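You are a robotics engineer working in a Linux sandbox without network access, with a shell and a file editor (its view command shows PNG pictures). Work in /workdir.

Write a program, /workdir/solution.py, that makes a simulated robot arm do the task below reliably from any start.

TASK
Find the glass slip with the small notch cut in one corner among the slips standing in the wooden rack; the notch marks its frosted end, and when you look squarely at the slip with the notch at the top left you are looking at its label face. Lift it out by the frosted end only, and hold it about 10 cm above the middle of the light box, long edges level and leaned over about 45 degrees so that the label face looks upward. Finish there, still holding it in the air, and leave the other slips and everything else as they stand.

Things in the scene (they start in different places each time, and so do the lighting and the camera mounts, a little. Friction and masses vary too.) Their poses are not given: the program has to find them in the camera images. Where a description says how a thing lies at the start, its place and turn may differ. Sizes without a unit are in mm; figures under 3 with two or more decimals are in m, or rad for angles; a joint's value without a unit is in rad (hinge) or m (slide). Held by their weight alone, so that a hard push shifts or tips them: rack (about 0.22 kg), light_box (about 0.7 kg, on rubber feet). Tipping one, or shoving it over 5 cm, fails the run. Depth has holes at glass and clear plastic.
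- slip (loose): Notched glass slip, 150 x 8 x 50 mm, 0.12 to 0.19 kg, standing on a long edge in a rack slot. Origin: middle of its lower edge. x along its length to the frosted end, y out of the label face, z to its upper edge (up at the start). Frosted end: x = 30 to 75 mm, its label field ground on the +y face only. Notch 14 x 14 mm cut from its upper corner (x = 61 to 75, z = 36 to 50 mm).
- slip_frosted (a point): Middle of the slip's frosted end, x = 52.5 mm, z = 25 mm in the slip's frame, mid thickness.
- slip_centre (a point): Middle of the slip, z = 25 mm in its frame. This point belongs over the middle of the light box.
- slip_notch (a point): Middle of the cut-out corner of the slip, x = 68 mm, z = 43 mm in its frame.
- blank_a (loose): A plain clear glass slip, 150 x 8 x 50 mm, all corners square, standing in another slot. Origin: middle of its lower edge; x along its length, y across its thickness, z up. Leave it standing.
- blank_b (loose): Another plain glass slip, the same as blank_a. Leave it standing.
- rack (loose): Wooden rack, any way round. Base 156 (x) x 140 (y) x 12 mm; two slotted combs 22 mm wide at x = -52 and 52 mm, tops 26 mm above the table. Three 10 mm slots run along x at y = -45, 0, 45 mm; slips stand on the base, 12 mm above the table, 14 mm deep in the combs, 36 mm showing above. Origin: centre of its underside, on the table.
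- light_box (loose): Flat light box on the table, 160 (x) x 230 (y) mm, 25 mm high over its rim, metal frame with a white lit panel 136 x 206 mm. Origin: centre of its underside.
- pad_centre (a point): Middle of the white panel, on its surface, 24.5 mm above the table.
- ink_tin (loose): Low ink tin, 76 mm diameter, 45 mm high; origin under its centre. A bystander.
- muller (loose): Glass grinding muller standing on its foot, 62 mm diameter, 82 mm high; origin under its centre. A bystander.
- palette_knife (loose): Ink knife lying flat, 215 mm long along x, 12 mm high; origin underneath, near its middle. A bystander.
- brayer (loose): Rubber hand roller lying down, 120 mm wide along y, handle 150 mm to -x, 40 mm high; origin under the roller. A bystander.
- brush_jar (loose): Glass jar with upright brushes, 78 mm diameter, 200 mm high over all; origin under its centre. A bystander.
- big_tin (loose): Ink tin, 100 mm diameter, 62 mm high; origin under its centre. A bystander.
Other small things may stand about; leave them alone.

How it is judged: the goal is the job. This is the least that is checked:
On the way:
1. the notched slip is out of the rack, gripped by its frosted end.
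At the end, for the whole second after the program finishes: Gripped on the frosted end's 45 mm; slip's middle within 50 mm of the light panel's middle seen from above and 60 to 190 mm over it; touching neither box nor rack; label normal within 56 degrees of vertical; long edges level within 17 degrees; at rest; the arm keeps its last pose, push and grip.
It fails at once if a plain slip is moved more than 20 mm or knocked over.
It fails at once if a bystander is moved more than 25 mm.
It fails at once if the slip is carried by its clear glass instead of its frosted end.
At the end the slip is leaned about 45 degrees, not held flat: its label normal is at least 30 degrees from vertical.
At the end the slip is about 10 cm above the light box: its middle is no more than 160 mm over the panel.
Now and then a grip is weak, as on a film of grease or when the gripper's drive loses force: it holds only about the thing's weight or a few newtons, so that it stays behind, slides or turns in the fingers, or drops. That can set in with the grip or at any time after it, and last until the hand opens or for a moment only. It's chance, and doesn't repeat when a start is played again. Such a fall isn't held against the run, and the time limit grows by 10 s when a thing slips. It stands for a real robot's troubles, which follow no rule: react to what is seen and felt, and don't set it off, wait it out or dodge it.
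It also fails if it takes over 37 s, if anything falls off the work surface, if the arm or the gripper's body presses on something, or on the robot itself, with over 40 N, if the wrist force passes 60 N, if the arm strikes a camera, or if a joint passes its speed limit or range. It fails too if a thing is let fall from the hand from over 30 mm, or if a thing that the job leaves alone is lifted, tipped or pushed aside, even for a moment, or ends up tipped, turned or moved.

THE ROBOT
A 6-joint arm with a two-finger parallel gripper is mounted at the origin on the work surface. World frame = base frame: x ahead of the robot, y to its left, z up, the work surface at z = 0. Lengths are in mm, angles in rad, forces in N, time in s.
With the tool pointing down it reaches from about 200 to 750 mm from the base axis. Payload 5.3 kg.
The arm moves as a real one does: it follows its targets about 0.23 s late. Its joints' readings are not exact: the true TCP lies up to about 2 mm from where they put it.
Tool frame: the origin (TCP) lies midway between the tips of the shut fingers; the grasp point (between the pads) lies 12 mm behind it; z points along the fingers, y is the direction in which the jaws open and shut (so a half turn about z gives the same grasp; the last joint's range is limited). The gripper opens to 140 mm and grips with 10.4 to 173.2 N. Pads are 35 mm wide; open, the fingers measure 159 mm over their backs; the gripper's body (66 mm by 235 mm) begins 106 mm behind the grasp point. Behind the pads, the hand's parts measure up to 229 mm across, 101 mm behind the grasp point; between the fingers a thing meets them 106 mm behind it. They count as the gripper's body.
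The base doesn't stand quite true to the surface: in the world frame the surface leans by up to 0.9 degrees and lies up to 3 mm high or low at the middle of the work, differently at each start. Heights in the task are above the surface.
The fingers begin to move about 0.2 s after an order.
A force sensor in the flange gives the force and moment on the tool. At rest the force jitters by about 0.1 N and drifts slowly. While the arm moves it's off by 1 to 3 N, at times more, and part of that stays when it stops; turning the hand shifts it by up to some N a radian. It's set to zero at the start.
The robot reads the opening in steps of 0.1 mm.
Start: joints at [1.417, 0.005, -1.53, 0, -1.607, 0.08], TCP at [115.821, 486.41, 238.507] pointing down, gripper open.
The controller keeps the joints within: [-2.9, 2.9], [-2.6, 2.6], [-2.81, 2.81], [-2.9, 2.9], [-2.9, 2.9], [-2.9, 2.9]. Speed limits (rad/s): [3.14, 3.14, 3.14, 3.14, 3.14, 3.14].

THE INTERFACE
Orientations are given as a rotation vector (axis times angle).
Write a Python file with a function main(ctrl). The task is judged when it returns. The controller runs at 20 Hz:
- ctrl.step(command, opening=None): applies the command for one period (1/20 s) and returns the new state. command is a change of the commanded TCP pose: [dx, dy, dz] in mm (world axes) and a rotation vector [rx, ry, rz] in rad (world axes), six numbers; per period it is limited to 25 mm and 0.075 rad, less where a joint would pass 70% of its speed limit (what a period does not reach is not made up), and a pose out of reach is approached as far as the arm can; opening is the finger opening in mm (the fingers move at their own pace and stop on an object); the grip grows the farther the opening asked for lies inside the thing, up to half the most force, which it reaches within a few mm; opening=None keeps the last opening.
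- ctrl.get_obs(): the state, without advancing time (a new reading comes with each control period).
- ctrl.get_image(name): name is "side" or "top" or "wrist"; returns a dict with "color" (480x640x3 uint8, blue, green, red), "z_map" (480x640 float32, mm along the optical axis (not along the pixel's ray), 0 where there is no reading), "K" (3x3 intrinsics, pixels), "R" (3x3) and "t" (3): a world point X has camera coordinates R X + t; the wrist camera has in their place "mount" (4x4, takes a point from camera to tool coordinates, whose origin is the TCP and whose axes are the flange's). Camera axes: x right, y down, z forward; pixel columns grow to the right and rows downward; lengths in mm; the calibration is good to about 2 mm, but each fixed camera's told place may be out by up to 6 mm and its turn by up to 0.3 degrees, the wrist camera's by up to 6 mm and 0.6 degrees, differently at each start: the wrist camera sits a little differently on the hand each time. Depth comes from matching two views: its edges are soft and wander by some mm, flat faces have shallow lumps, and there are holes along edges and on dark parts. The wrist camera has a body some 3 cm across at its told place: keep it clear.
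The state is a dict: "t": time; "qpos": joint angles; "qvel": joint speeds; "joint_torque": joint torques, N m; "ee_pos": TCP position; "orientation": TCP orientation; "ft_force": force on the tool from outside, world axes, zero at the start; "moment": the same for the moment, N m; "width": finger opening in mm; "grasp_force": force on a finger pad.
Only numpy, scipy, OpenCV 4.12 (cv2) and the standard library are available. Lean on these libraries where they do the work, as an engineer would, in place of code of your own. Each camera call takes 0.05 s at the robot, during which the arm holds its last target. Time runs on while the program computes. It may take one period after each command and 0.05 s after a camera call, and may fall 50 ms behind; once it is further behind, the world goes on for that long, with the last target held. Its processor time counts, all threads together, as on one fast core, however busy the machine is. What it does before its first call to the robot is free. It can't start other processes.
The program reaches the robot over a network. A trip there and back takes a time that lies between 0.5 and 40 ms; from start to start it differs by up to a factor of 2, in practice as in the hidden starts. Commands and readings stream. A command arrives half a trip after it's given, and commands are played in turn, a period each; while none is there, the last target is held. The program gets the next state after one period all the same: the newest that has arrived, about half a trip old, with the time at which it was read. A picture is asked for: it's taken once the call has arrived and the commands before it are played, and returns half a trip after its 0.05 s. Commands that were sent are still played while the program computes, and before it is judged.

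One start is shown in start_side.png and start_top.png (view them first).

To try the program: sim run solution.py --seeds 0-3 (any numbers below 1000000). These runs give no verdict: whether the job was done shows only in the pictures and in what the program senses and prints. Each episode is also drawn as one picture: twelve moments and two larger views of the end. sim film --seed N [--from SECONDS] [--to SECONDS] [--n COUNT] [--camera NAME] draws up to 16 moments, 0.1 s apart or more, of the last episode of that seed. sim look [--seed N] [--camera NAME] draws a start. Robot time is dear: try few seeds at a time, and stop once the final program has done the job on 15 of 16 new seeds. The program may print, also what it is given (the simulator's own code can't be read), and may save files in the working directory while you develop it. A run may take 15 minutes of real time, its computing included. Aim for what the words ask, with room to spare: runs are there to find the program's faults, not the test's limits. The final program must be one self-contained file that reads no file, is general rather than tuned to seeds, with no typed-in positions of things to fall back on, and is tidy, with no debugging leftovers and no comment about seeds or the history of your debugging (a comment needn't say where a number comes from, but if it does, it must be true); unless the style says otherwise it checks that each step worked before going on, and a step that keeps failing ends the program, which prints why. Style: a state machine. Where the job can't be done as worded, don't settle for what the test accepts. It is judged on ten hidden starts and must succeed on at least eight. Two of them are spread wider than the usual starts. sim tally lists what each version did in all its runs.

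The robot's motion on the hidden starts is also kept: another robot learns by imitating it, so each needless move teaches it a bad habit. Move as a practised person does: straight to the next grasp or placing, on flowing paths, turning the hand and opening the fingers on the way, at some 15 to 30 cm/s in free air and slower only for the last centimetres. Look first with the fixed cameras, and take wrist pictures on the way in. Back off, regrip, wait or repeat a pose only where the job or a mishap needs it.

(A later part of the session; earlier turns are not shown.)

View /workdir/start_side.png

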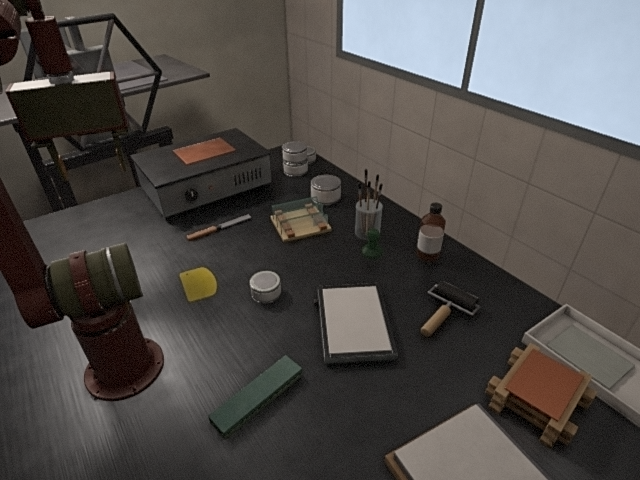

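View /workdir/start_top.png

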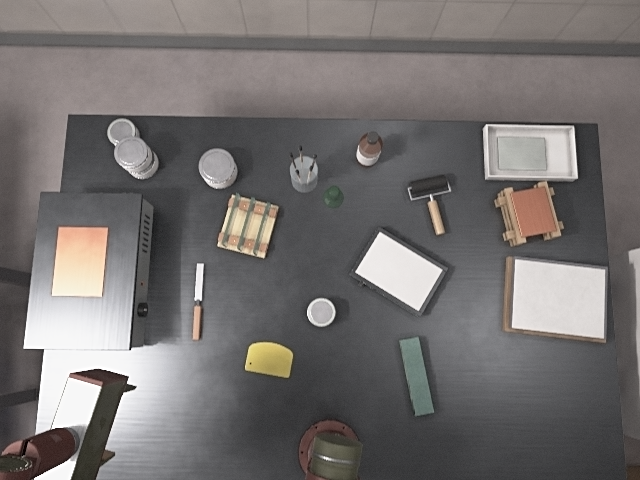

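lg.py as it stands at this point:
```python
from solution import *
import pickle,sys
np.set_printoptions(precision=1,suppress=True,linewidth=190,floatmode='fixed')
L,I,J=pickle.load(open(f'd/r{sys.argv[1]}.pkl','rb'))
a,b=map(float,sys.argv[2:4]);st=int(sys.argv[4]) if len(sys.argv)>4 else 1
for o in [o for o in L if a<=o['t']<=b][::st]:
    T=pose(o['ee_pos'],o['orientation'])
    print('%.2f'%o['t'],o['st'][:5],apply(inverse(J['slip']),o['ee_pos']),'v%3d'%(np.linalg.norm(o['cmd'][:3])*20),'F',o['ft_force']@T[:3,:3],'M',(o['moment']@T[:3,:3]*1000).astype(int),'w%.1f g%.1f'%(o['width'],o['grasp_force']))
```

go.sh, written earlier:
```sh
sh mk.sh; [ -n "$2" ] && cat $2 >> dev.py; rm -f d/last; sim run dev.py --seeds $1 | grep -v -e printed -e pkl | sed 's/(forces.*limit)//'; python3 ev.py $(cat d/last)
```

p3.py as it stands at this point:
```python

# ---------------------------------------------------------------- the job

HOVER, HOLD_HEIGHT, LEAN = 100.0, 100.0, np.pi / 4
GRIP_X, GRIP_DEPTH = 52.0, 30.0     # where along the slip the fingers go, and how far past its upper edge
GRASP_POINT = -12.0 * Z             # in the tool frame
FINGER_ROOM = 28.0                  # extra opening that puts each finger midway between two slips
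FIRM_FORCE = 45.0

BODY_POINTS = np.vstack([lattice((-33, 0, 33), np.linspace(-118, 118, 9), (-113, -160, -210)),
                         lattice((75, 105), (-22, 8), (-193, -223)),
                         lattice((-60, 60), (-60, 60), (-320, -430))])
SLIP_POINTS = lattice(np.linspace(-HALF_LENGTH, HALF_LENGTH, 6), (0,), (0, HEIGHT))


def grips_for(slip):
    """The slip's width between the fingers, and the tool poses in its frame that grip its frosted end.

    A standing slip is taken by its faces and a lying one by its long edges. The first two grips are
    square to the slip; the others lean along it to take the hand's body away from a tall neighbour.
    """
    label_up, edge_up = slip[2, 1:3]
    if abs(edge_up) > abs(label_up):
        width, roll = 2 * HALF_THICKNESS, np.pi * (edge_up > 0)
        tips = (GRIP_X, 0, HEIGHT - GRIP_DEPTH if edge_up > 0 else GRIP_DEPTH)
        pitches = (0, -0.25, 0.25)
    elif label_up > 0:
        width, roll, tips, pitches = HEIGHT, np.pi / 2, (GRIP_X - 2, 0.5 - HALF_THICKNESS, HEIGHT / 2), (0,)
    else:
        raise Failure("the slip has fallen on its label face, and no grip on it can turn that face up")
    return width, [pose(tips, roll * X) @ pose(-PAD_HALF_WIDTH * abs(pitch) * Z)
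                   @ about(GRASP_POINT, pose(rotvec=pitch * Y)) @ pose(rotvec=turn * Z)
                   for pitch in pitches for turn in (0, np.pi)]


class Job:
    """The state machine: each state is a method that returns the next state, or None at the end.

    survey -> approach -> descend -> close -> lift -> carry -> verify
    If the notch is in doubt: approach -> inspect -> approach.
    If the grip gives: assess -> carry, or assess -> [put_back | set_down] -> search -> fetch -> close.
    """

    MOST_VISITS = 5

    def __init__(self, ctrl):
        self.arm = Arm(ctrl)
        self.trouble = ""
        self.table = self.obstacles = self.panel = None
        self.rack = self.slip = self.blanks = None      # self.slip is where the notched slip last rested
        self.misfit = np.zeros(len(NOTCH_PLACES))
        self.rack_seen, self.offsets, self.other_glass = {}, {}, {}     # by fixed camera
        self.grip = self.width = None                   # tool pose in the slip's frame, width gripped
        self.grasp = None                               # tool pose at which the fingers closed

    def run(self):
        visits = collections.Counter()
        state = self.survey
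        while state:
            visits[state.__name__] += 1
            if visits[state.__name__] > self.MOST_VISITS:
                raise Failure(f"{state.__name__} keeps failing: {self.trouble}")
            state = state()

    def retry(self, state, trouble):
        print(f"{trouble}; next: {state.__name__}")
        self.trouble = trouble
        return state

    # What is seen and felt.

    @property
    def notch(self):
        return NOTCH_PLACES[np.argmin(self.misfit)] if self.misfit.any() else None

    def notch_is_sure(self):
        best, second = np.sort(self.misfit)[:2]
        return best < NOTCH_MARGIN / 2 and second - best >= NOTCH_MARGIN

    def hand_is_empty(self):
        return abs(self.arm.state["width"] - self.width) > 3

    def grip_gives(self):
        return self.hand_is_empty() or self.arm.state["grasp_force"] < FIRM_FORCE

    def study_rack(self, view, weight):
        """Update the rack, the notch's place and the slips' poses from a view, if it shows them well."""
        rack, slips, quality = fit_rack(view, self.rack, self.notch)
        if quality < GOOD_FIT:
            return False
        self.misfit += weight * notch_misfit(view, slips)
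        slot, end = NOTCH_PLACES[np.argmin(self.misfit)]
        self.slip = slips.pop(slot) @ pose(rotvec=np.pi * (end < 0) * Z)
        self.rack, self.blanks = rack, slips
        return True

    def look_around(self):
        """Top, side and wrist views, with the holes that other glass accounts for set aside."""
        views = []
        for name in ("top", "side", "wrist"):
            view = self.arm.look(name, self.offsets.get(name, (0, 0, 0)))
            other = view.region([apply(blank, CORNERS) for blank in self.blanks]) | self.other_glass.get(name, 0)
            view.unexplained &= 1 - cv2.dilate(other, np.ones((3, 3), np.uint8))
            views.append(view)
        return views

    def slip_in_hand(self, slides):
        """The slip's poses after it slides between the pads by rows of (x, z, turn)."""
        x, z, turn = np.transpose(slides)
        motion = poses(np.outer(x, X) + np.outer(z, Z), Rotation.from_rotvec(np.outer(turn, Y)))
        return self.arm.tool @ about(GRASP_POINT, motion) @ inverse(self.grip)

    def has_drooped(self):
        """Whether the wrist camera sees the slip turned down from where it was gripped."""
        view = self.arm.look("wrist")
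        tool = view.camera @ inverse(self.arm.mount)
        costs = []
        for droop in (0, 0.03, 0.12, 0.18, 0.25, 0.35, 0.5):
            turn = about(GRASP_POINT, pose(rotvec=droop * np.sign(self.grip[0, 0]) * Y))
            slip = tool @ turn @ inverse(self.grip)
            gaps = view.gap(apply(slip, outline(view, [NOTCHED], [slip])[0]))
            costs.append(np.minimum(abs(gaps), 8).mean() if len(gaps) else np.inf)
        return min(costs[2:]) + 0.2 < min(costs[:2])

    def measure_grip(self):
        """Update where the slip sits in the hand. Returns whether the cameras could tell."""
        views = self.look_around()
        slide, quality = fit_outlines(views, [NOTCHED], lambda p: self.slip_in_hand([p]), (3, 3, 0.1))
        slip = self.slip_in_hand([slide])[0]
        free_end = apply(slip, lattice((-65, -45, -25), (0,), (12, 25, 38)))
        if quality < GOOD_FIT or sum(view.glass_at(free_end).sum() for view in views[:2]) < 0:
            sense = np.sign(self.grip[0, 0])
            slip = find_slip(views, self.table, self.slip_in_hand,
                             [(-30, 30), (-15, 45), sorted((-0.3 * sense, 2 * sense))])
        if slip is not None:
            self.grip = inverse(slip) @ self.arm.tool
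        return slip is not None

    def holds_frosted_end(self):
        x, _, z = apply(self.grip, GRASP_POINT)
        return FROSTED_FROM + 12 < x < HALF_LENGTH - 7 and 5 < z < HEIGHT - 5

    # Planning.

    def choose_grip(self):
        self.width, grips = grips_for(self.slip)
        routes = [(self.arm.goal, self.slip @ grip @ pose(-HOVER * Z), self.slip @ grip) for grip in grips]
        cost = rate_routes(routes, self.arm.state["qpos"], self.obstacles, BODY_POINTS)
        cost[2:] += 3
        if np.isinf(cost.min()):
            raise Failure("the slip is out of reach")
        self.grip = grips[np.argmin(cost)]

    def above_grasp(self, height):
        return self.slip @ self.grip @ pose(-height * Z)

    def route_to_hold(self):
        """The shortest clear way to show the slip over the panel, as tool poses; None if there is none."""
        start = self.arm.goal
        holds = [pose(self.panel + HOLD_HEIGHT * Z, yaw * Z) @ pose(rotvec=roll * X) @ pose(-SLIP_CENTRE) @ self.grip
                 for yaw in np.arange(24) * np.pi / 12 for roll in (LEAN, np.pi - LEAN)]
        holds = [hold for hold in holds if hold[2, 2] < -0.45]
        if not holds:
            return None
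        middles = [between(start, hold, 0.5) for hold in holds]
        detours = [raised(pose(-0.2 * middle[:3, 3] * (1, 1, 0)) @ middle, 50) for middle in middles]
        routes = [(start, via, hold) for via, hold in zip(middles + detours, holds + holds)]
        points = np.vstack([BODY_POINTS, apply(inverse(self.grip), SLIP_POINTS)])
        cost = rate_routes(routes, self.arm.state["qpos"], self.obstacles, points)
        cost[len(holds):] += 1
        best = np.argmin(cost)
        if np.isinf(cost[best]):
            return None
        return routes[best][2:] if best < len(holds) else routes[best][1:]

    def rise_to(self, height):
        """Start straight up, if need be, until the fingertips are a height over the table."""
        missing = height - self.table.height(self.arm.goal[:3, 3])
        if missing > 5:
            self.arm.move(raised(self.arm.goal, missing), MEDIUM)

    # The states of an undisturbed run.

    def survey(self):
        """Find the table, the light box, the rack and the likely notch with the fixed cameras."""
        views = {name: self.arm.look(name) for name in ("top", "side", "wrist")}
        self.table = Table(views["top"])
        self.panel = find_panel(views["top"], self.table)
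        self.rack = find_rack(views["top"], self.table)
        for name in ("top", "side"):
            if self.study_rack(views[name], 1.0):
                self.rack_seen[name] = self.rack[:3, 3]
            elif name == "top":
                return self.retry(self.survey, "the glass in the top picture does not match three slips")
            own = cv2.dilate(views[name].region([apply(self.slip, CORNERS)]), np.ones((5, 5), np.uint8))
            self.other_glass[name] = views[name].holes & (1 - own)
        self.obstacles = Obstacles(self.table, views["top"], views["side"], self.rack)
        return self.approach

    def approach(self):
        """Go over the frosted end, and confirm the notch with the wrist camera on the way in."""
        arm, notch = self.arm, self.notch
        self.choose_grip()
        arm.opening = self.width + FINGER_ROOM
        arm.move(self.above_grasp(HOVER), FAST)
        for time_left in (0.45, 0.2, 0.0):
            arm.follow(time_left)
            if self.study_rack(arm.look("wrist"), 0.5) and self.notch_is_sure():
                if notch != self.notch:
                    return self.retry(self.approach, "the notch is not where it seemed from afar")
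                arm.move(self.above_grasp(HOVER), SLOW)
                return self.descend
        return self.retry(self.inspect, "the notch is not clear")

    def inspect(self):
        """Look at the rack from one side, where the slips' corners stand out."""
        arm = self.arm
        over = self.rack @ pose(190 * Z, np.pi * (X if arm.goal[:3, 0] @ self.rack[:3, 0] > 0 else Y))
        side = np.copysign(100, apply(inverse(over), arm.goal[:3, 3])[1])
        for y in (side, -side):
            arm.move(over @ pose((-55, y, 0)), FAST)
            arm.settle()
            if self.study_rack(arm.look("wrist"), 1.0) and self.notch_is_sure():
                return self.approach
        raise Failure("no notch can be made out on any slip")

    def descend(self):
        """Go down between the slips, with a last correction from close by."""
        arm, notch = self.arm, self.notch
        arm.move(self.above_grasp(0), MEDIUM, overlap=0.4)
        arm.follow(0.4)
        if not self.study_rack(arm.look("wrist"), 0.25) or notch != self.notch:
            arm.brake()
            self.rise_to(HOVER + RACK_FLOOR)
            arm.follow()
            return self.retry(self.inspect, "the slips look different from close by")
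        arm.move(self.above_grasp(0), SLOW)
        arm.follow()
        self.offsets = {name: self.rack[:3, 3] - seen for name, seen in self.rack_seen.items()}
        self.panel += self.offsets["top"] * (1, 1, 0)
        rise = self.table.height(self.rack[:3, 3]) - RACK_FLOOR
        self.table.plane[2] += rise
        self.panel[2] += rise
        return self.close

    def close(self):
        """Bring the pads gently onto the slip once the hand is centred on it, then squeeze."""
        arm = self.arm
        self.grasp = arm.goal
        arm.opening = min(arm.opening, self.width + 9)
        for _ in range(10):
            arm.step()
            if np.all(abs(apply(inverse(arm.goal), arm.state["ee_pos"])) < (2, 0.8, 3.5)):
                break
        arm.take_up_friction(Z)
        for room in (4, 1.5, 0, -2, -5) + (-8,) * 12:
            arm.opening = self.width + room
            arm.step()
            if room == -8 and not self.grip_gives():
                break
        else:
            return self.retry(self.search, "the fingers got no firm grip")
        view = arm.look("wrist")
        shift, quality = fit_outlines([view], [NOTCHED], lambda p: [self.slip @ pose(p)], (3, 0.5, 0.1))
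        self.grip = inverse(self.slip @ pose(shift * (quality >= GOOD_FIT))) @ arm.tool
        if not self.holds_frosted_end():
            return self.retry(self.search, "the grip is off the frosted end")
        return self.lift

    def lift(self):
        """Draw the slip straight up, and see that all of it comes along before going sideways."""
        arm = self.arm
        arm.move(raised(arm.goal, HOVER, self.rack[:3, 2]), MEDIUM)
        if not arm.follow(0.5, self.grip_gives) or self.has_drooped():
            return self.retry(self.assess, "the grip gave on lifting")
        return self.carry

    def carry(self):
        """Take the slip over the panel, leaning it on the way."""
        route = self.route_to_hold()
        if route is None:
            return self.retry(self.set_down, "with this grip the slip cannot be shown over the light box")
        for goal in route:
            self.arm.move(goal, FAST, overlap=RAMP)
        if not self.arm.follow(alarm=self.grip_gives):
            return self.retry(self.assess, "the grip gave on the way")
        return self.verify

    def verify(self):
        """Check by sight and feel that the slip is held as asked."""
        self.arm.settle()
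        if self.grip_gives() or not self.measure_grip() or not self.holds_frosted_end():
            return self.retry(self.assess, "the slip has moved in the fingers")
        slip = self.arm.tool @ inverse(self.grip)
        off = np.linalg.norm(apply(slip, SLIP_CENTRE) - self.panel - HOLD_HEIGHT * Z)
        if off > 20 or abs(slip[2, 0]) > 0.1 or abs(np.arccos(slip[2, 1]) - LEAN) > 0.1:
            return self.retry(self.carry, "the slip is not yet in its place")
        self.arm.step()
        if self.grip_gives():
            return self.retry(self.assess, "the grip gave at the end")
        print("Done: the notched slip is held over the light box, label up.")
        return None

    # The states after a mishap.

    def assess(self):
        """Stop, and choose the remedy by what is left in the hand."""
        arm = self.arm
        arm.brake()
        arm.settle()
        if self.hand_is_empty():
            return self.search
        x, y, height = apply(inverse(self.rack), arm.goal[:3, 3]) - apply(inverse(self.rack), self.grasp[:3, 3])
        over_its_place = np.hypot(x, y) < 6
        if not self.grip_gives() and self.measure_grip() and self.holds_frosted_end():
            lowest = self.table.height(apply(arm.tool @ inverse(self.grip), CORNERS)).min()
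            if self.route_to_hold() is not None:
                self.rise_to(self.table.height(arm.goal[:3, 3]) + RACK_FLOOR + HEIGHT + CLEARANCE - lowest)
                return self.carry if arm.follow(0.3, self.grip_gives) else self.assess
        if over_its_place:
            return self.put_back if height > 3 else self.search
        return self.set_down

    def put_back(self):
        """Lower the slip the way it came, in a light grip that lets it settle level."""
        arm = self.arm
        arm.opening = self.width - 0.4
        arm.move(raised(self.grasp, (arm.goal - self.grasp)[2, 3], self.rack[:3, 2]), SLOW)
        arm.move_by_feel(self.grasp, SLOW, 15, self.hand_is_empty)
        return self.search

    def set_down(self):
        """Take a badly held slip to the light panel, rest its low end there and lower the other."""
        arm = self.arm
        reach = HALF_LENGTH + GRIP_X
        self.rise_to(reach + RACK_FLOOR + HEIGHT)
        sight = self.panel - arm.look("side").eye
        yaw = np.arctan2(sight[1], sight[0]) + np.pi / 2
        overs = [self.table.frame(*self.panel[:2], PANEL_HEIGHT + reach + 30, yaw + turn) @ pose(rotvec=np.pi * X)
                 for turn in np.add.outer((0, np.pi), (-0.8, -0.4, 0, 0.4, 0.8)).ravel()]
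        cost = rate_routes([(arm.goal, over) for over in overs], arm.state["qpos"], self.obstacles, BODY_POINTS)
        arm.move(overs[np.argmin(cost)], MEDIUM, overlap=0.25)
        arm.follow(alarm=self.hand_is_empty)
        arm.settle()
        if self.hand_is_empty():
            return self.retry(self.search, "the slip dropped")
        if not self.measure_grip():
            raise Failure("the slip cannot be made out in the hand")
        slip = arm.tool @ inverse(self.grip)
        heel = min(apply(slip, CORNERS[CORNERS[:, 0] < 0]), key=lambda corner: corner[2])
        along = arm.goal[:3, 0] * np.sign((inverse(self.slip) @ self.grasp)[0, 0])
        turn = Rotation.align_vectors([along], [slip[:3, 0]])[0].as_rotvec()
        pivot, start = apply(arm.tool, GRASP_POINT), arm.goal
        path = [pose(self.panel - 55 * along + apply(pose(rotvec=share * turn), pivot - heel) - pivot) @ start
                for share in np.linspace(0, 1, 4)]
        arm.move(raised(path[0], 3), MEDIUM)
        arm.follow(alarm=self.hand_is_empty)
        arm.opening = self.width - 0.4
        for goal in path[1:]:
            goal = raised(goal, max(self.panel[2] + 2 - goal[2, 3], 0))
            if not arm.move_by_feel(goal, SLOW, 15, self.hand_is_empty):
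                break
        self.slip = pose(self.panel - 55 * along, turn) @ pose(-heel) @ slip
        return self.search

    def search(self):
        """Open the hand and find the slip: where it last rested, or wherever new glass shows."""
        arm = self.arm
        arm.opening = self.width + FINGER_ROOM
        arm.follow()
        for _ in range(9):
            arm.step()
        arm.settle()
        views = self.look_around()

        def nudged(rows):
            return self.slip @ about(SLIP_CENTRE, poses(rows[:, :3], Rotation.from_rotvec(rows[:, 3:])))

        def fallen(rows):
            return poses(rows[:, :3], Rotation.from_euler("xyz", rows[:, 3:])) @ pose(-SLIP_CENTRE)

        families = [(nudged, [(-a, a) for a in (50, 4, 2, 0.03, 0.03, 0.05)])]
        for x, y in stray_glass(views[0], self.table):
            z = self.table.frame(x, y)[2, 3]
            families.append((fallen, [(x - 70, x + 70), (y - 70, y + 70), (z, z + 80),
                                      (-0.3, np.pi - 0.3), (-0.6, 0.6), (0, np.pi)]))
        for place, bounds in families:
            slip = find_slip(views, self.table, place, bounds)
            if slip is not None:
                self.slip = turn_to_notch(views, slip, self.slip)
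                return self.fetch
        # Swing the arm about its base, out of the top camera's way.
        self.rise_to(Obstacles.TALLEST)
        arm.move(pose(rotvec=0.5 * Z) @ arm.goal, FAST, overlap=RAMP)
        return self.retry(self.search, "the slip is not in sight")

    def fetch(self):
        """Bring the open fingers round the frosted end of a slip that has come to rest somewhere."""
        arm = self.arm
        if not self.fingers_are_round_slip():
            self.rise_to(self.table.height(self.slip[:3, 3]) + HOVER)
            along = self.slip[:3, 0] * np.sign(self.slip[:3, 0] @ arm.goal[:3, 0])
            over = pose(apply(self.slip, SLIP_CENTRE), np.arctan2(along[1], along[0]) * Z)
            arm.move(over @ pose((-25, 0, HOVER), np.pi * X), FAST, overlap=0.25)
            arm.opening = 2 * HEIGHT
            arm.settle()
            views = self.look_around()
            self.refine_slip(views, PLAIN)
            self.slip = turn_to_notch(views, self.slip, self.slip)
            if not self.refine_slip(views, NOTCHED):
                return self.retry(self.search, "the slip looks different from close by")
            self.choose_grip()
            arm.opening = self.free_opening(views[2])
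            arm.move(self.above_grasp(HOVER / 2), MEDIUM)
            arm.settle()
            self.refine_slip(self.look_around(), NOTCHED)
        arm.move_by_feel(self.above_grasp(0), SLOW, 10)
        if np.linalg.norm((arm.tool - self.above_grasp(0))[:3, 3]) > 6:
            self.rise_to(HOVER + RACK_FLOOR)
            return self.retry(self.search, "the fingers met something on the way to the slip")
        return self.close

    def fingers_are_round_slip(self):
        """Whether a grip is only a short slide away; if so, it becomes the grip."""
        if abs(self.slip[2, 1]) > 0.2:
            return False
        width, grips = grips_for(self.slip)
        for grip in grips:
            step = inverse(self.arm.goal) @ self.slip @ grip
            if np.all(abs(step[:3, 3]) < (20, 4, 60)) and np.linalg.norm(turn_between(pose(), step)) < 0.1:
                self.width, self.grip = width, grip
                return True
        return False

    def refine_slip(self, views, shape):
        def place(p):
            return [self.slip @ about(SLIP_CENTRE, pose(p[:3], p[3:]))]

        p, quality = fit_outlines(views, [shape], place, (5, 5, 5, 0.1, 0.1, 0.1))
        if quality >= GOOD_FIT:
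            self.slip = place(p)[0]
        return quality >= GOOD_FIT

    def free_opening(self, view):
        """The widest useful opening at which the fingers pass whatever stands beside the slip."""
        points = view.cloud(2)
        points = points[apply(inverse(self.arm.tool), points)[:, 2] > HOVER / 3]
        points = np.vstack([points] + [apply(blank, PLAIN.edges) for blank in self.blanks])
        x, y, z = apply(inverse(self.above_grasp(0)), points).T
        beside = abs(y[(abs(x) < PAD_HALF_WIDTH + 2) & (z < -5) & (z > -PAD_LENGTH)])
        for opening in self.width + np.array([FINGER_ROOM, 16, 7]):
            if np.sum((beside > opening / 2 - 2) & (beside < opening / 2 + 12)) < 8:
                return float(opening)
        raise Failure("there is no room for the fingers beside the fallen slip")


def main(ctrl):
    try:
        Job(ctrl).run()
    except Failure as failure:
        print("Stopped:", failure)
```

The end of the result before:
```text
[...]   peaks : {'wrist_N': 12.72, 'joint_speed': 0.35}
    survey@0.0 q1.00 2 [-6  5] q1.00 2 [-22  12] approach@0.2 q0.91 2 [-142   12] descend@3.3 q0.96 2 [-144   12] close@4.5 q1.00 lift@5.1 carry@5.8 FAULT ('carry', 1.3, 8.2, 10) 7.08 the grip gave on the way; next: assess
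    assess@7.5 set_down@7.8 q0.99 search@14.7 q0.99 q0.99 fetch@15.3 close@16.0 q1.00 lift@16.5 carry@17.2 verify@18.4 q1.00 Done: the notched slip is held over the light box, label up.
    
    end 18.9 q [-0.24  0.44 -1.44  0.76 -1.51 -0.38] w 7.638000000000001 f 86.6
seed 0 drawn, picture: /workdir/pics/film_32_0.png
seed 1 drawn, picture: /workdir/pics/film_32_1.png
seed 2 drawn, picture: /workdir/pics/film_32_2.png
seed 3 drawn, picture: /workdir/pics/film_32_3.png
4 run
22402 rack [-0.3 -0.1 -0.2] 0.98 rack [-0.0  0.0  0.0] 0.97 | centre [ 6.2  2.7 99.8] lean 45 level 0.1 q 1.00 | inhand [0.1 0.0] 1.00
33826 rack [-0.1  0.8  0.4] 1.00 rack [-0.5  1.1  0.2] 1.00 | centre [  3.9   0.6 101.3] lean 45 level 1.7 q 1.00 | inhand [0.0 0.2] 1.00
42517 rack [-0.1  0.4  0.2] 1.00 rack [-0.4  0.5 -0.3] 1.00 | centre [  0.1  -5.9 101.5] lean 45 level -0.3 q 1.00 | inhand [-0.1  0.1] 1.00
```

```bash
cd /workdir; python3 lg.py 33826 5.6 10.2 2; python3 lg.py 42517 7.0 16.2 4; sim film --seed 1 --from 6.5 --to 18.5 --n 16 --camera wrist
```

View /workdir/pics/film_32_1.png

View /workdir/pics/film_32_3.png

View /workdir/pics/part_1_1.png

```text
5.61 lift [42.8  0.0 20.0] v 54 F [ 1.3  4.3 -0.1] M [-271   63    2] w7.6 g86.6
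5.71 lift [43.1  0.3 20.1] v123 F [1.4 6.4 1.7] M [-410   95   -4] w7.6 g86.6
5.81 lift [42.6  1.7 24.2] v160 F [1.4 5.2 4.2] M [-576   95  -56] w7.6 g86.6
5.91 lift [42.8  2.0 34.9] v169 F [1.0 4.7 2.7] M [-157  116   18] w7.6 g86.6
6.01 lift [43.3  1.9 49.8] v126 F [2.8 3.0 1.4] M [-118  103   10] w8.0 g0.4
6.11 lift [43.5  1.6 65.8] v 39 F [1.6 3.8 0.8] M [-142    8   20] w8.0 g0.6
6.21 asses [43.6  1.5 78.8] v  0 F [ 0.4  4.4 -0.7] M [-205   25   38] w8.0 g0.0
6.31 asses [43.6  1.7 86.2] v  0 F [ 0.8  3.5 -0.4] M [-161   48   24] w8.0 g0.0
6.41 asses [43.4  2.2 89.0] v  0 F [1.4 4.2 0.1] M [-177   22   22] w8.0 g0.0
6.51 put_b [43.3  2.6 89.9] v  0 F [0.8 3.7 0.3] M [-142   21   11] w8.0 g0.0
6.61 put_b [43.2  2.7 90.3] v  8 F [1.5 3.9 0.6] M [-163   20   31] w8.0 g0.0
6.71 put_b [43.2  2.7 90.3] v 25 F [1.4 3.6 0.7] M [-144   53   37] w8.0 g0.0
6.81 put_b [43.2  2.7 90.3] v 43 F [1.4 4.0 0.5] M [-155   38   16] w7.6 g0.0
6.91 put_b [43.2  2.7 90.3] v 56 F [1.4 3.5 0.6] M [-149   36   24] w7.6 g0.0
7.01 put_b [43.7  1.8 89.0] v 59 F [ 1.0  4.2 -0.3] M [-181   47   12] w7.6 g0.0
7.11 put_b [43.9  1.2 84.9] v 59 F [ 1.5  3.0 -0.6] M [-129   29   23] w7.6 g0.0
7.21 put_b [43.9  0.9 80.1] v 59 F [ 1.7  3.5 -0.7] M [-135   45   12] w7.6 g0.0
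7.31 put_b [43.7  0.9 73.2] v 59 F [ 1.4  4.5 -0.1] M [-157   16   32] w7.6 g0.0
7.41 put_b [43.3  1.1 65.5] v 59 F [ 1.5  3.5 -0.2] M [-148   39   40] w7.6 g0.0
7.51 put_b [43.1  1.2 58.1] v 59 F [2.1 3.2 0.1] M [-127   47   29] w7.6 g0.0
7.61 put_b [42.9  1.1 51.3] v 59 F [1.5 3.8 0.5] M [-149   51   27] w7.6 g0.0
7.71 put_b [43.1 -0.2 46.7] v 59 F [  4.2   1.6 -13.0] M [252 831   7] w7.6 g7.0
7.81 put_b [43.4 -1.3 43.3] v368 F [  2.7  -0.4 -29.6] M [1098  198    2] w7.9 g13.9
7.91 searc [43.5 -1.5 41.8] v  0 F [  2.5  -1.0 -29.6] M [1275  234   24] w7.9 g15.5
8.01 searc [43.5 -1.5 41.8] v  0 F [  2.6  -0.8 -29.7] M [1264  284   35] w7.9 g15.4
8.11 searc [43.3 -1.2 41.2] v  0 F [0.7 2.3 4.4] M [102 -74  27] w24.3 g0.0
8.21 searc [43.2 -1.1 41.5] v  0 F [ 1.7  4.9 -3.8] M [-321   67   15] w34.6 g0.0
8.31 searc [42.4  0.4 41.3] v  0 F [0.5 3.4 0.6] M [-82   9  17] w35.8 g0.0
8.41 searc [42.3  0.7 41.9] v  0 F [ 0.8  3.8 -0.2] M [-128   29   13] w35.9 g0.0
8.51 searc [42.5  0.4 42.8] v  0 F [1.9 3.8 0.3] M [-163   50   27] w36.0 g0.0
8.88 fetch [42.9 -0.3 44.4] v  3 F [1.3 3.6 0.8] M [-124   28   31] w36.0 g0.0
8.98 fetch [43.0 -0.5 45.2] v 19 F [ 0.6  4.0 -0.2] M [-155   15   29] w36.0 g0.0
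9.08 fetch [43.2 -0.9 45.7] v 39 F [0.0 3.6 0.2] M [-130   -7   25] w36.0 g0.0
9.18 fetch [43.7 -1.6 46.5] v 55 F [0.9 3.8 0.2] M [-112   14   34] w36.0 g0.0
9.28 fetch [44.4 -2.9 47.1] v 59 F [ 1.2  4.0 -1.7] M [-146   44   14] w36.0 g0.0
9.38 fetch [45.5 -3.0 42.9] v 50 F [ 1.1  4.1 -0.4] M [-171    3   23] w36.0 g0.0
9.48 fetch [47.1 -2.1 36.2] v 32 F [ 1.4  4.5 -0.2] M [-214   43   31] w36.0 g0.0
9.58 fetch [48.2 -1.5 29.9] v 13 F [ 1.2  3.9 -0.3] M [-155   11   25] w36.0 g0.0
9.68 fetch [49.3 -1.1 25.2] v  1 F [ 0.9  4.9 -0.1] M [-234   17   15] w36.0 g0.0
9.78 fetch [50.5 -0.6 22.5] v  0 F [0.8 4.3 0.1] M [-218   12   24] w36.0 g0.0
9.88 fetch [51.4 -0.3 21.3] v  0 F [ 0.9  4.3 -0.4] M [-209   51   11] w36.0 g0.0
9.98 fetch [51.7  0.2 20.8] v  0 F [ 0.5  3.9 -0.6] M [-210   19    3] w36.0 g0.0
10.08 close [51.9  0.4 20.6] v  0 F [ 1.1  3.9 -0.5] M [-209   21   27] w36.0 g0.0
10.18 close [52.0  0.4 20.5] v 18 F [ 1.1  4.2 -0.5] M [-228   29   23] w36.0 g0.0
7.03 carry [ -12.4 -101.2  105.9] v264 F [0.5 4.9 0.7] M [-1450   -42   -19] w7.6 g86.6
7.23 carry [ 12.5 -52.0 108.1] v104 F [1.5 4.4 0.5] M [-1668    45   -10] w7.6 g86.6
7.43 carry [ 29.6 -21.1 108.2] v  1 F [0.3 3.7 1.0] M [-1837     0    -3] w8.2 g2.1
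7.63 asses [ 34.3  -9.3 102.5] v  0 F [0.5 3.6 1.1] M [-2030    82    11] w8.2 g2.6
7.89 set_d [34.5 -4.5 97.9] v  2 F [0.1 3.8 0.2] M [-2064    71    -2] w7.8 g86.6
8.09 set_d [34.5 -3.7 97.4] v101 F [0.3 3.7 0.1] M [-2064    82   -20] w7.8 g86.6
8.29 set_d [ 33.4  -3.0 101.1] v167 F [-0.6  5.0  2.2] M [-2276    29    -2] w7.8 g86.6
8.49 set_d [ 35.0  -3.0 131.8] v 68 F [0.6 4.5 0.4] M [-2002   105    18] w7.8 g86.6
8.69 set_d [ 36.6  -1.5 157.8] v 44 F [0.7 2.3 0.0] M [-1890   136     0] w7.8 g86.6
8.89 set_d [ 26.9   0.5 163.8] v 77 F [0.1 4.7 0.9] M [-1917   -74     6] w7.8 g86.6
9.09 set_d [ 16.3   2.9 164.7] v 78 F [1.4 3.4 0.9] M [-1447    71     4] w7.8 g86.6
9.29 set_d [  0.4   5.7 161.6] v 52 F [-0.4  2.5  1.0] M [-859    8    6] w7.8 g86.6
9.49 set_d [-11.5   6.7 160.8] v  8 F [0.2 1.8 1.0] M [-280    1   10] w7.8 g86.6
9.69 set_d [-15.6   7.2 161.6] v  0 F [-0.3  1.8  1.5] M [-33 -23  15] w7.8 g86.6
9.89 set_d [-16.2   5.9 159.3] v  0 F [0.2 2.3 2.2] M [-21  16  16] w7.8 g86.6
10.28 set_d [-16.5   4.9 157.5] v 11 F [0.2 2.2 2.1] M [-14  37  14] w7.8 g86.6
10.47 set_d [-15.5   4.9 157.1] v112 F [-1.3  2.1  2.2] M [-24 -13  20] w7.8 g86.6
10.68 set_d [ -8.9   5.4 148.3] v168 F [-1.7  2.2  2.0] M [-28 -44  30] w7.8 g86.6
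10.88 set_d [  2.0   4.8 120.8] v 88 F [-0.2  2.1  2.7] M [ 2 34 31] w7.8 g86.6
11.07 set_d [11.2  2.0 97.5] v  2 F [0.3 1.4 4.2] M [-21  88  14] w7.8 g86.6
11.28 set_d [15.0  0.6 89.4] v 10 F [-0.5  1.9  3.2] M [-16  48   9] w7.8 g86.6
11.47 set_d [16.2  0.2 87.0] v 47 F [-0.1  2.2 -2.9] M [-213  -79  -26] w7.9 g15.1
11.68 set_d [19.0  0.1 80.6] v 57 F [ 3.5  2.6 -6.4] M [-36 814  34] w7.9 g15.0
11.88 set_d [24.8  0.0 72.3] v 23 F [ 4.8  2.3 -5.2] M [-121  765   -8] w7.9 g15.0
12.07 set_d [28.6 -0.0 66.1] v  0 F [ 2.3  3.1 -2.7] M [-93 343  -4] w7.9 g15.0
12.28 set_d [30.2  0.0 64.6] v  0 F [-1.2  2.5 -0.8] M [-161 -622  -45] w7.9 g15.0
12.47 set_d [31.7  0.2 64.9] v  4 F [-2.1  2.4  0.9] M [ -33 -531    0] w7.9 g15.0
12.68 set_d [32.9  0.3 64.9] v 43 F [-2.0  2.0  0.1] M [ -58 -797    0] w7.9 g15.0
12.88 set_d [35.9  0.4 60.7] v 57 F [-2.0  2.6 -0.5] M [-264 -694  -81] w7.9 g15.0
13.07 set_d [41.1  0.2 52.4] v 21 F [-1.1  3.4 -1.0] M [-221 -486  -55] w7.9 g15.0
13.28 set_d [44.6  0.1 46.2] v  0 F [-1.5  3.8 -0.5] M [-251 -446  -50] w7.9 g15.0
13.47 set_d [45.5  0.2 44.3] v  0 F [-1.1  3.0 -0.4] M [-304 -529  -91] w7.9 g15.0
13.68 set_d [45.7  0.2 44.0] v 12 F [-1.0  2.8 -0.2] M [-313 -596 -110] w7.9 g15.0
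13.88 set_d [46.4  0.2 42.7] v 52 F [-1.6  3.3 -0.7] M [-321 -600  -99] w7.9 g15.0
14.07 set_d [49.1  0.4 36.5] v 51 F [-1.5  2.8 -1.7] M [-562 -294 -206] w7.9 g15.4
14.28 set_d [52.4  0.1 27.3] v 11 F [ 0.8  3.6 -0.3] M [-567  -29 -216] w7.9 g15.2
14.47 set_d [54.0  0.0 21.7] v  0 F [ 0.9  4.3 -3.5] M [-664   27 -175] w7.9 g15.1
14.68 set_d [54.2  0.0 21.5] v  0 F [ -5.3   3.6 -10.4] M [ -593 -1428   -53] w7.9 g15.0
14.88 searc [54.3  0.0 21.5] v  0 F [ -5.7   3.5 -11.0] M [ -603 -1555   -54] w7.9 g15.0
15.07 searc [54.9  0.1 20.3] v  0 F [-1.2  2.4  0.9] M [-22 -54  40] w34.6 g0.0
15.53 fetch [54.9  0.1 20.2] v 14 F [-0.9  2.4  0.8] M [-12 -55  18] w36.0 g0.0
15.73 fetch [54.9 -0.1 20.2] v  0 F [-0.3  2.6  0.7] M [-13 -34   7] w36.0 g0.0
15.93 fetch [54.7 -0.9 20.0] v  0 F [-0.1  2.9 -0.7] M [-46 -18  25] w36.0 g0.0
16.13 close [53.0 -0.1 18.6] v 17 F [-0.3  2.7  0.9] M [-41 -53  19] w36.0 g0.0
picture: /workdir/pics/part_1_1.png
```

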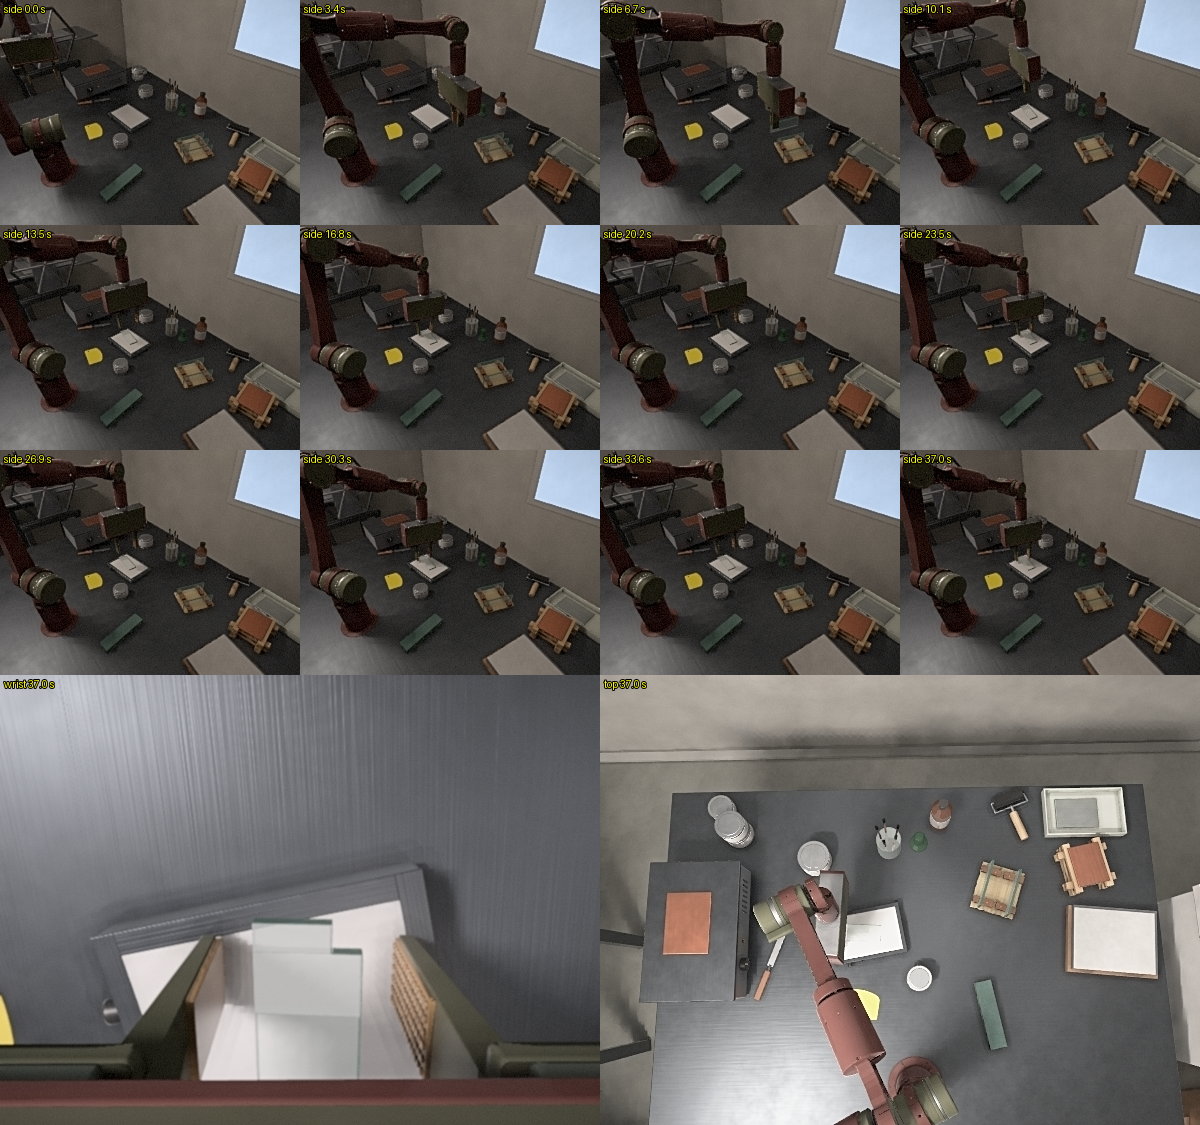

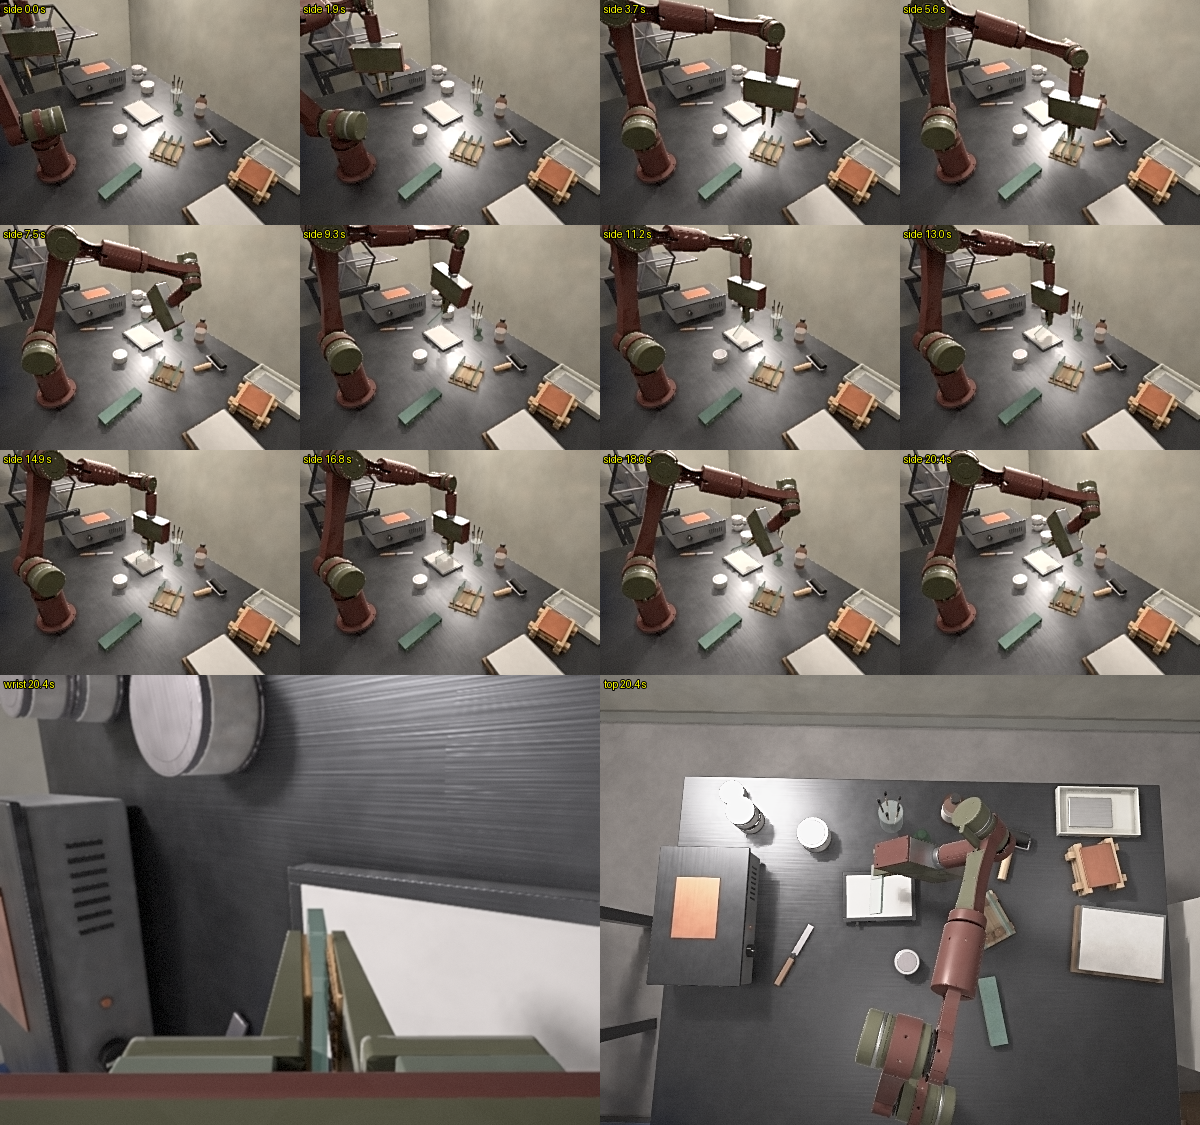

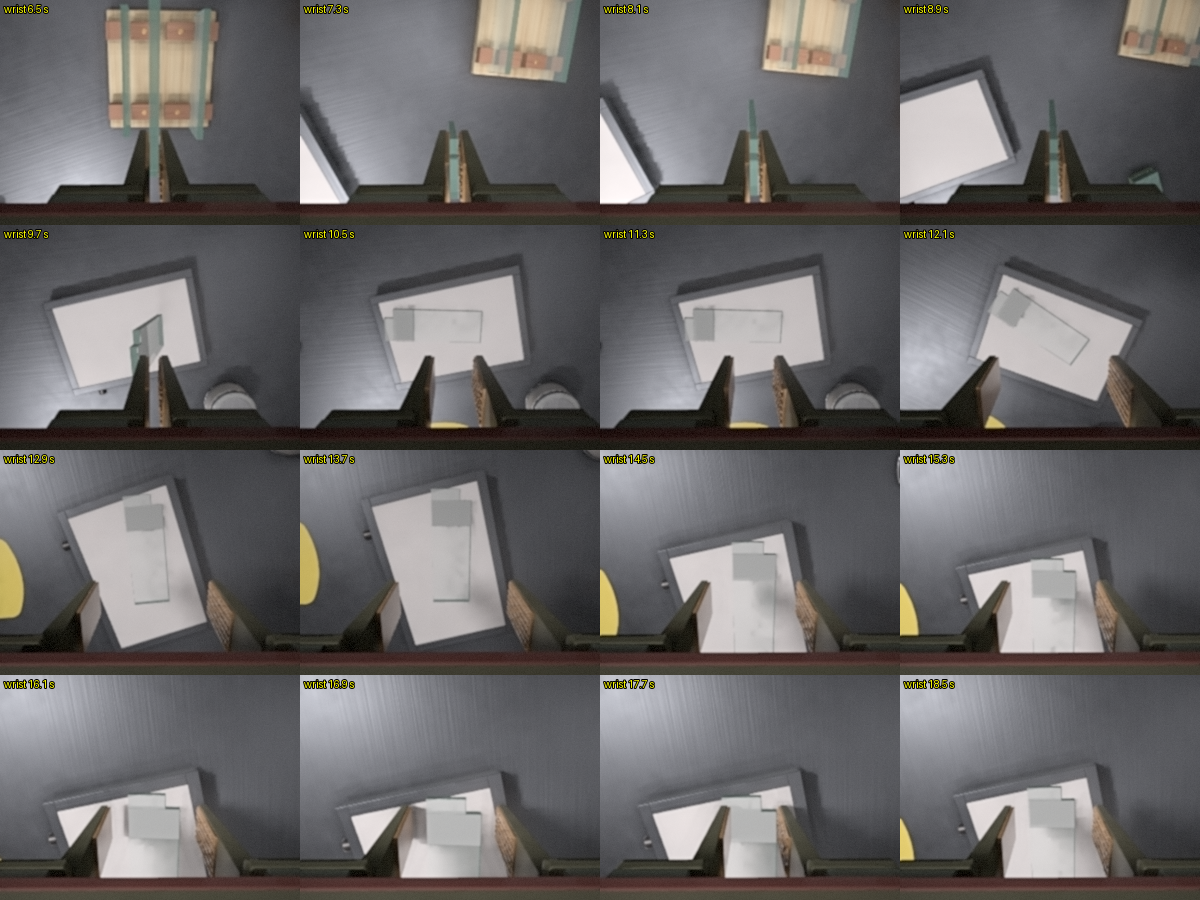

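```bash
cd /workdir; python3 - <<'E'
s=open('p3.py').read()
s=s.replace('''        return abs(self.arm.state["width"] - self.width) > 3
''','''        excess = self.arm.state["width"] - self.width
        return abs(excess) > 3 or (excess < -0.25 and self.arm.state["grasp_force"] < 0.5)
''')
open('p3.py','w').write(s)
s=open('devtail.py').read()
s=s.replace("        if HOOK:","        if s.L and s.L[-1]['t']>TMAX: raise Failure('dev cut')\n        if HOOK:").replace("HOOK=None","HOOK=None;TMAX=35")
open('devtail.py','w').write(s)
E
(cat hook.txt; echo "TMAX=18;FAULTS={57046:('carry',1.6,30,8)}") > h.py; sh go.sh 1 h.py; python3 lg.py 57046 11 17 2
```

```text
seed 1: ran (19.49 s, 0.78 s of it while the program computed)
  peaks : {'wrist_N': 36.68, 'joint_speed': 0.31}
    survey@0.0 q1.00 2 [-3  2] q0.94 2 [-15  20] approach@0.2 q0.95 2 [-127   33] descend@3.6 q0.97 2 [-179   26] close@4.8 q0.99 lift@5.3 carry@6.0 FAULT ('carry', 1.6, 30, 8) 7.65 the grip gave on the way; next: assess
    assess@8.1 search@8.4 q0.52 q0.29 q0.84 q0.84 fetch@9.0 q0.91 q0.99 q1.00 close@14.0 q0.81 lift@14.6 the grip gave on lifting; next: assess
    assess@14.8 search@14.8 q0.97 q0.97 fetch@15.4 q0.91 q0.99 Stopped: dev cut
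    
    end 18.0 q [ 0.5  -0.06 -1.91 -0.08 -1.33  0.42] w 77.988 f 0.0
seed 1 drawn, picture: /workdir/pics/film_33_1.png
1 run
57046 rack [-0.0  0.0  0.1] 1.00 rack [-0.1 -0.2  0.0] 0.91 | centre [-19.6   7.2  55.1] lean 6 level 1.1 q 0.76 | inhand [  1.6 -53.3] 0.95
11.22 fetch [27.9 97.5 20.2] v  3 F [-5.9 -0.9  0.0] M [  7 -14  16] w100.0 g0.0
11.32 fetch [28.0 97.4 20.3] v 53 F [-5.8 -1.0 -0.1] M [ 0 -9 10] w100.0 g0.0
11.42 fetch [28.4 96.3 20.2] v129 F [-4.9  0.9 -0.4] M [-196   51    9] w95.1 g0.0
11.52 fetch [30.9 92.1 22.6] v169 F [-5.5 -0.2 -0.8] M [42 21 17] w72.5 g0.0
11.62 fetch [34.4 84.3 23.3] v139 F [-7.4  0.0 -0.4] M [ 1 17  6] w66.7 g0.0
11.72 fetch [39.2 74.4 25.3] v 64 F [-6.0  0.3 -1.2] M [132 -26   6] w66.1 g0.0
11.82 fetch [44.3 64.0 27.7] v  6 F [-6.1 -1.7 -0.5] M [232 -67   5] w66.1 g0.0
11.92 fetch [47.8 56.3 28.9] v  0 F [-6.2 -2.0 -0.4] M [263 -59  15] w66.1 g0.0
12.02 fetch [49.5 51.8 29.6] v  0 F [-4.9 -0.5 -0.0] M [279 -25  14] w66.1 g0.0
12.12 fetch [50.4 49.3 30.0] v  0 F [-5.8 -1.5 -0.5] M [275  -1  14] w66.1 g0.0
12.39 fetch [51.1 47.2 30.1] v  0 F [-5.9 -0.9 -1.0] M [274  13  23] w66.1 g0.0
12.49 fetch [51.2 47.0 30.1] v  8 F [-6.3 -1.2 -1.8] M [265  14   9] w66.1 g0.0
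12.59 fetch [51.2 46.7 30.1] v 25 F [-6.0 -1.8 -2.0] M [280   3   6] w66.1 g0.0
12.69 fetch [51.2 46.0 30.2] v 43 F [-6.6 -1.6 -2.5] M [262   9   1] w66.1 g0.0
12.79 fetch [51.1 44.0 30.6] v 56 F [-6.9 -1.1 -1.5] M [272  12  11] w66.1 g0.0
12.89 fetch [50.7 40.7 30.2] v 60 F [-5.4 -1.5 -1.1] M [314  -5   3] w66.1 g0.0
12.99 fetch [50.3 36.1 29.3] v 60 F [-5.3  0.4 -1.4] M [242  25  27] w66.1 g0.0
13.09 fetch [50.9 30.4 29.7] v 60 F [-5.8 -2.9 -0.8] M [275 -10   9] w66.1 g0.0
13.19 fetch [51.1 24.4 29.8] v 59 F [-6.9 -1.6 -1.4] M [219   2   9] w66.1 g0.0
13.29 fetch [51.2 18.5 29.7] v 55 F [-5.4 -1.9 -1.1] M [226  17  29] w66.1 g0.0
13.39 fetch [51.2 12.5 29.6] v 41 F [-6.3 -1.9 -0.7] M [211  11  30] w66.1 g0.0
13.49 fetch [51.3  7.1 29.6] v 22 F [-6.9 -1.2 -0.8] M [184  17  20] w66.1 g0.0
13.59 fetch [51.4  2.6 29.5] v  7 F [-6.4 -0.2  0.1] M [192  -8  13] w66.1 g0.0
13.69 fetch [51.4 -0.3 29.5] v  0 F [-5.8 -1.3 -0.1] M [185  -1   6] w66.1 g0.0
13.79 fetch [51.4 -2.0 29.6] v  0 F [-5.5 -1.6  0.3] M [186   6   0] w66.1 g0.0
13.89 fetch [51.3 -2.7 29.6] v  0 F [-5.9 -1.5  0.2] M [186 -16   0] w66.1 g0.0
13.99 fetch [51.3 -3.0 29.6] v  0 F [-5.7 -1.6 -0.1] M [189   0   6] w66.1 g0.0
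14.09 close [51.3 -3.1 29.7] v  2 F [-6.2 -1.7 -0.6] M [184   1  -3] w66.1 g0.0
14.19 close [51.3 -3.2 29.7] v 25 F [-6.1 -1.7 -0.6] M [174  -1 -13] w66.1 g0.0
14.29 close [51.3 -3.2 29.7] v 14 F [-5.8 -2.0 -0.5] M [191   5  12] w57.5 g0.0
14.39 close [51.3 -3.2 29.7] v  0 F [-6.4 -0.7 -0.7] M [-47 -82  15] w51.5 g0.4
14.49 close [51.3 -3.1 29.7] v  2 F [ -8.6  -5.9 -11.8] M [ 774 -723    2] w48.1 g103.4
14.65 lift [49.9 -1.3 30.8] v 13 F [ -9.0 -10.8 -35.8] M [1820 -825  -59] w43.4 g18.0
14.75 lift [49.7 -1.1 30.9] v  2 F [-10.3  -9.3 -34.7] M [ 1500 -1069  -137] w42.6 g33.1
14.85 searc [49.8 -1.1 30.9] v  0 F [-10.5  -9.5 -34.9] M [ 1494 -1073  -113] w42.6 g33.6
14.95 searc [49.7 -1.1 30.8] v  0 F [-10.3  -9.4 -34.8] M [ 1499 -1055  -110] w42.6 g33.6
15.05 searc [50.3 -1.6 30.7] v  0 F [-10.4   0.4   3.7] M [ -67 -449    7] w59.0 g0.0
15.15 searc [50.2 -1.5 30.7] v  0 F [-7.1 -0.4  0.1] M [171 -26  19] w75.4 g0.0
15.54 fetch [50.1 -1.5 30.7] v  1 F [-6.4 -0.9  0.2] M [170 -29   6] w78.0 g0.0
15.64 fetch [50.5 -1.5 30.6] v 25 F [-6.7 -0.8  0.4] M [183 -19   8] w78.0 g0.0
15.74 fetch [51.5 -1.5 30.1] v 71 F [-6.2 -2.1 -0.0] M [203  27   3] w82.9 g0.0
15.84 fetch [53.6 -1.2 29.1] v123 F [-5.9 -1.1  0.6] M [215  63  10] w97.6 g0.0
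15.94 fetch [55.0  3.6 28.0] v160 F [-5.6 -0.4  1.3] M [188 -43  22] w99.7 g0.0
16.04 fetch [53.6 14.8 27.3] v170 F [-6.5 -1.0  1.8] M [208  -2  12] w100.0 g0.0
16.14 fetch [52.1 29.5 26.2] v168 F [-7.2 -0.9  0.8] M [189  -3  27] w100.0 g0.0
16.24 fetch [51.5 45.3 24.6] v145 F [-6.0 -3.2  0.3] M [186   7  31] w100.0 g0.0
16.34 fetch [51.2 61.2 23.0] v 99 F [-6.6 -0.8 -0.7] M [189  12  29] w100.0 g0.0
16.44 fetch [51.1 75.7 21.4] v 91 F [-6.6 -2.0 -0.7] M [171 -26   5] w100.0 g0.0
16.54 fetch [49.2 87.1 19.1] v161 F [-8.1 -1.6 -1.2] M [ 202 -111   15] w100.0 g0.0
16.64 fetch [42.5 95.1 17.7] v 17 F [-6.6 -0.9 -1.4] M [135 -77   0] w100.0 g0.0
16.74 fetch [35.6 99.3 16.8] v  0 F [-5.7 -1.7 -1.1] M [60 49 16] w100.0 g0.0
16.84 fetch [32.0 99.7 15.3] v  0 F [-5.8 -1.1  0.3] M [-4 15 20] w100.0 g0.0
16.94 fetch [29.3 99.1 14.9] v  0 F [-6.2 -0.8 -0.7] M [10 20 22] w100.0 g0.0
```

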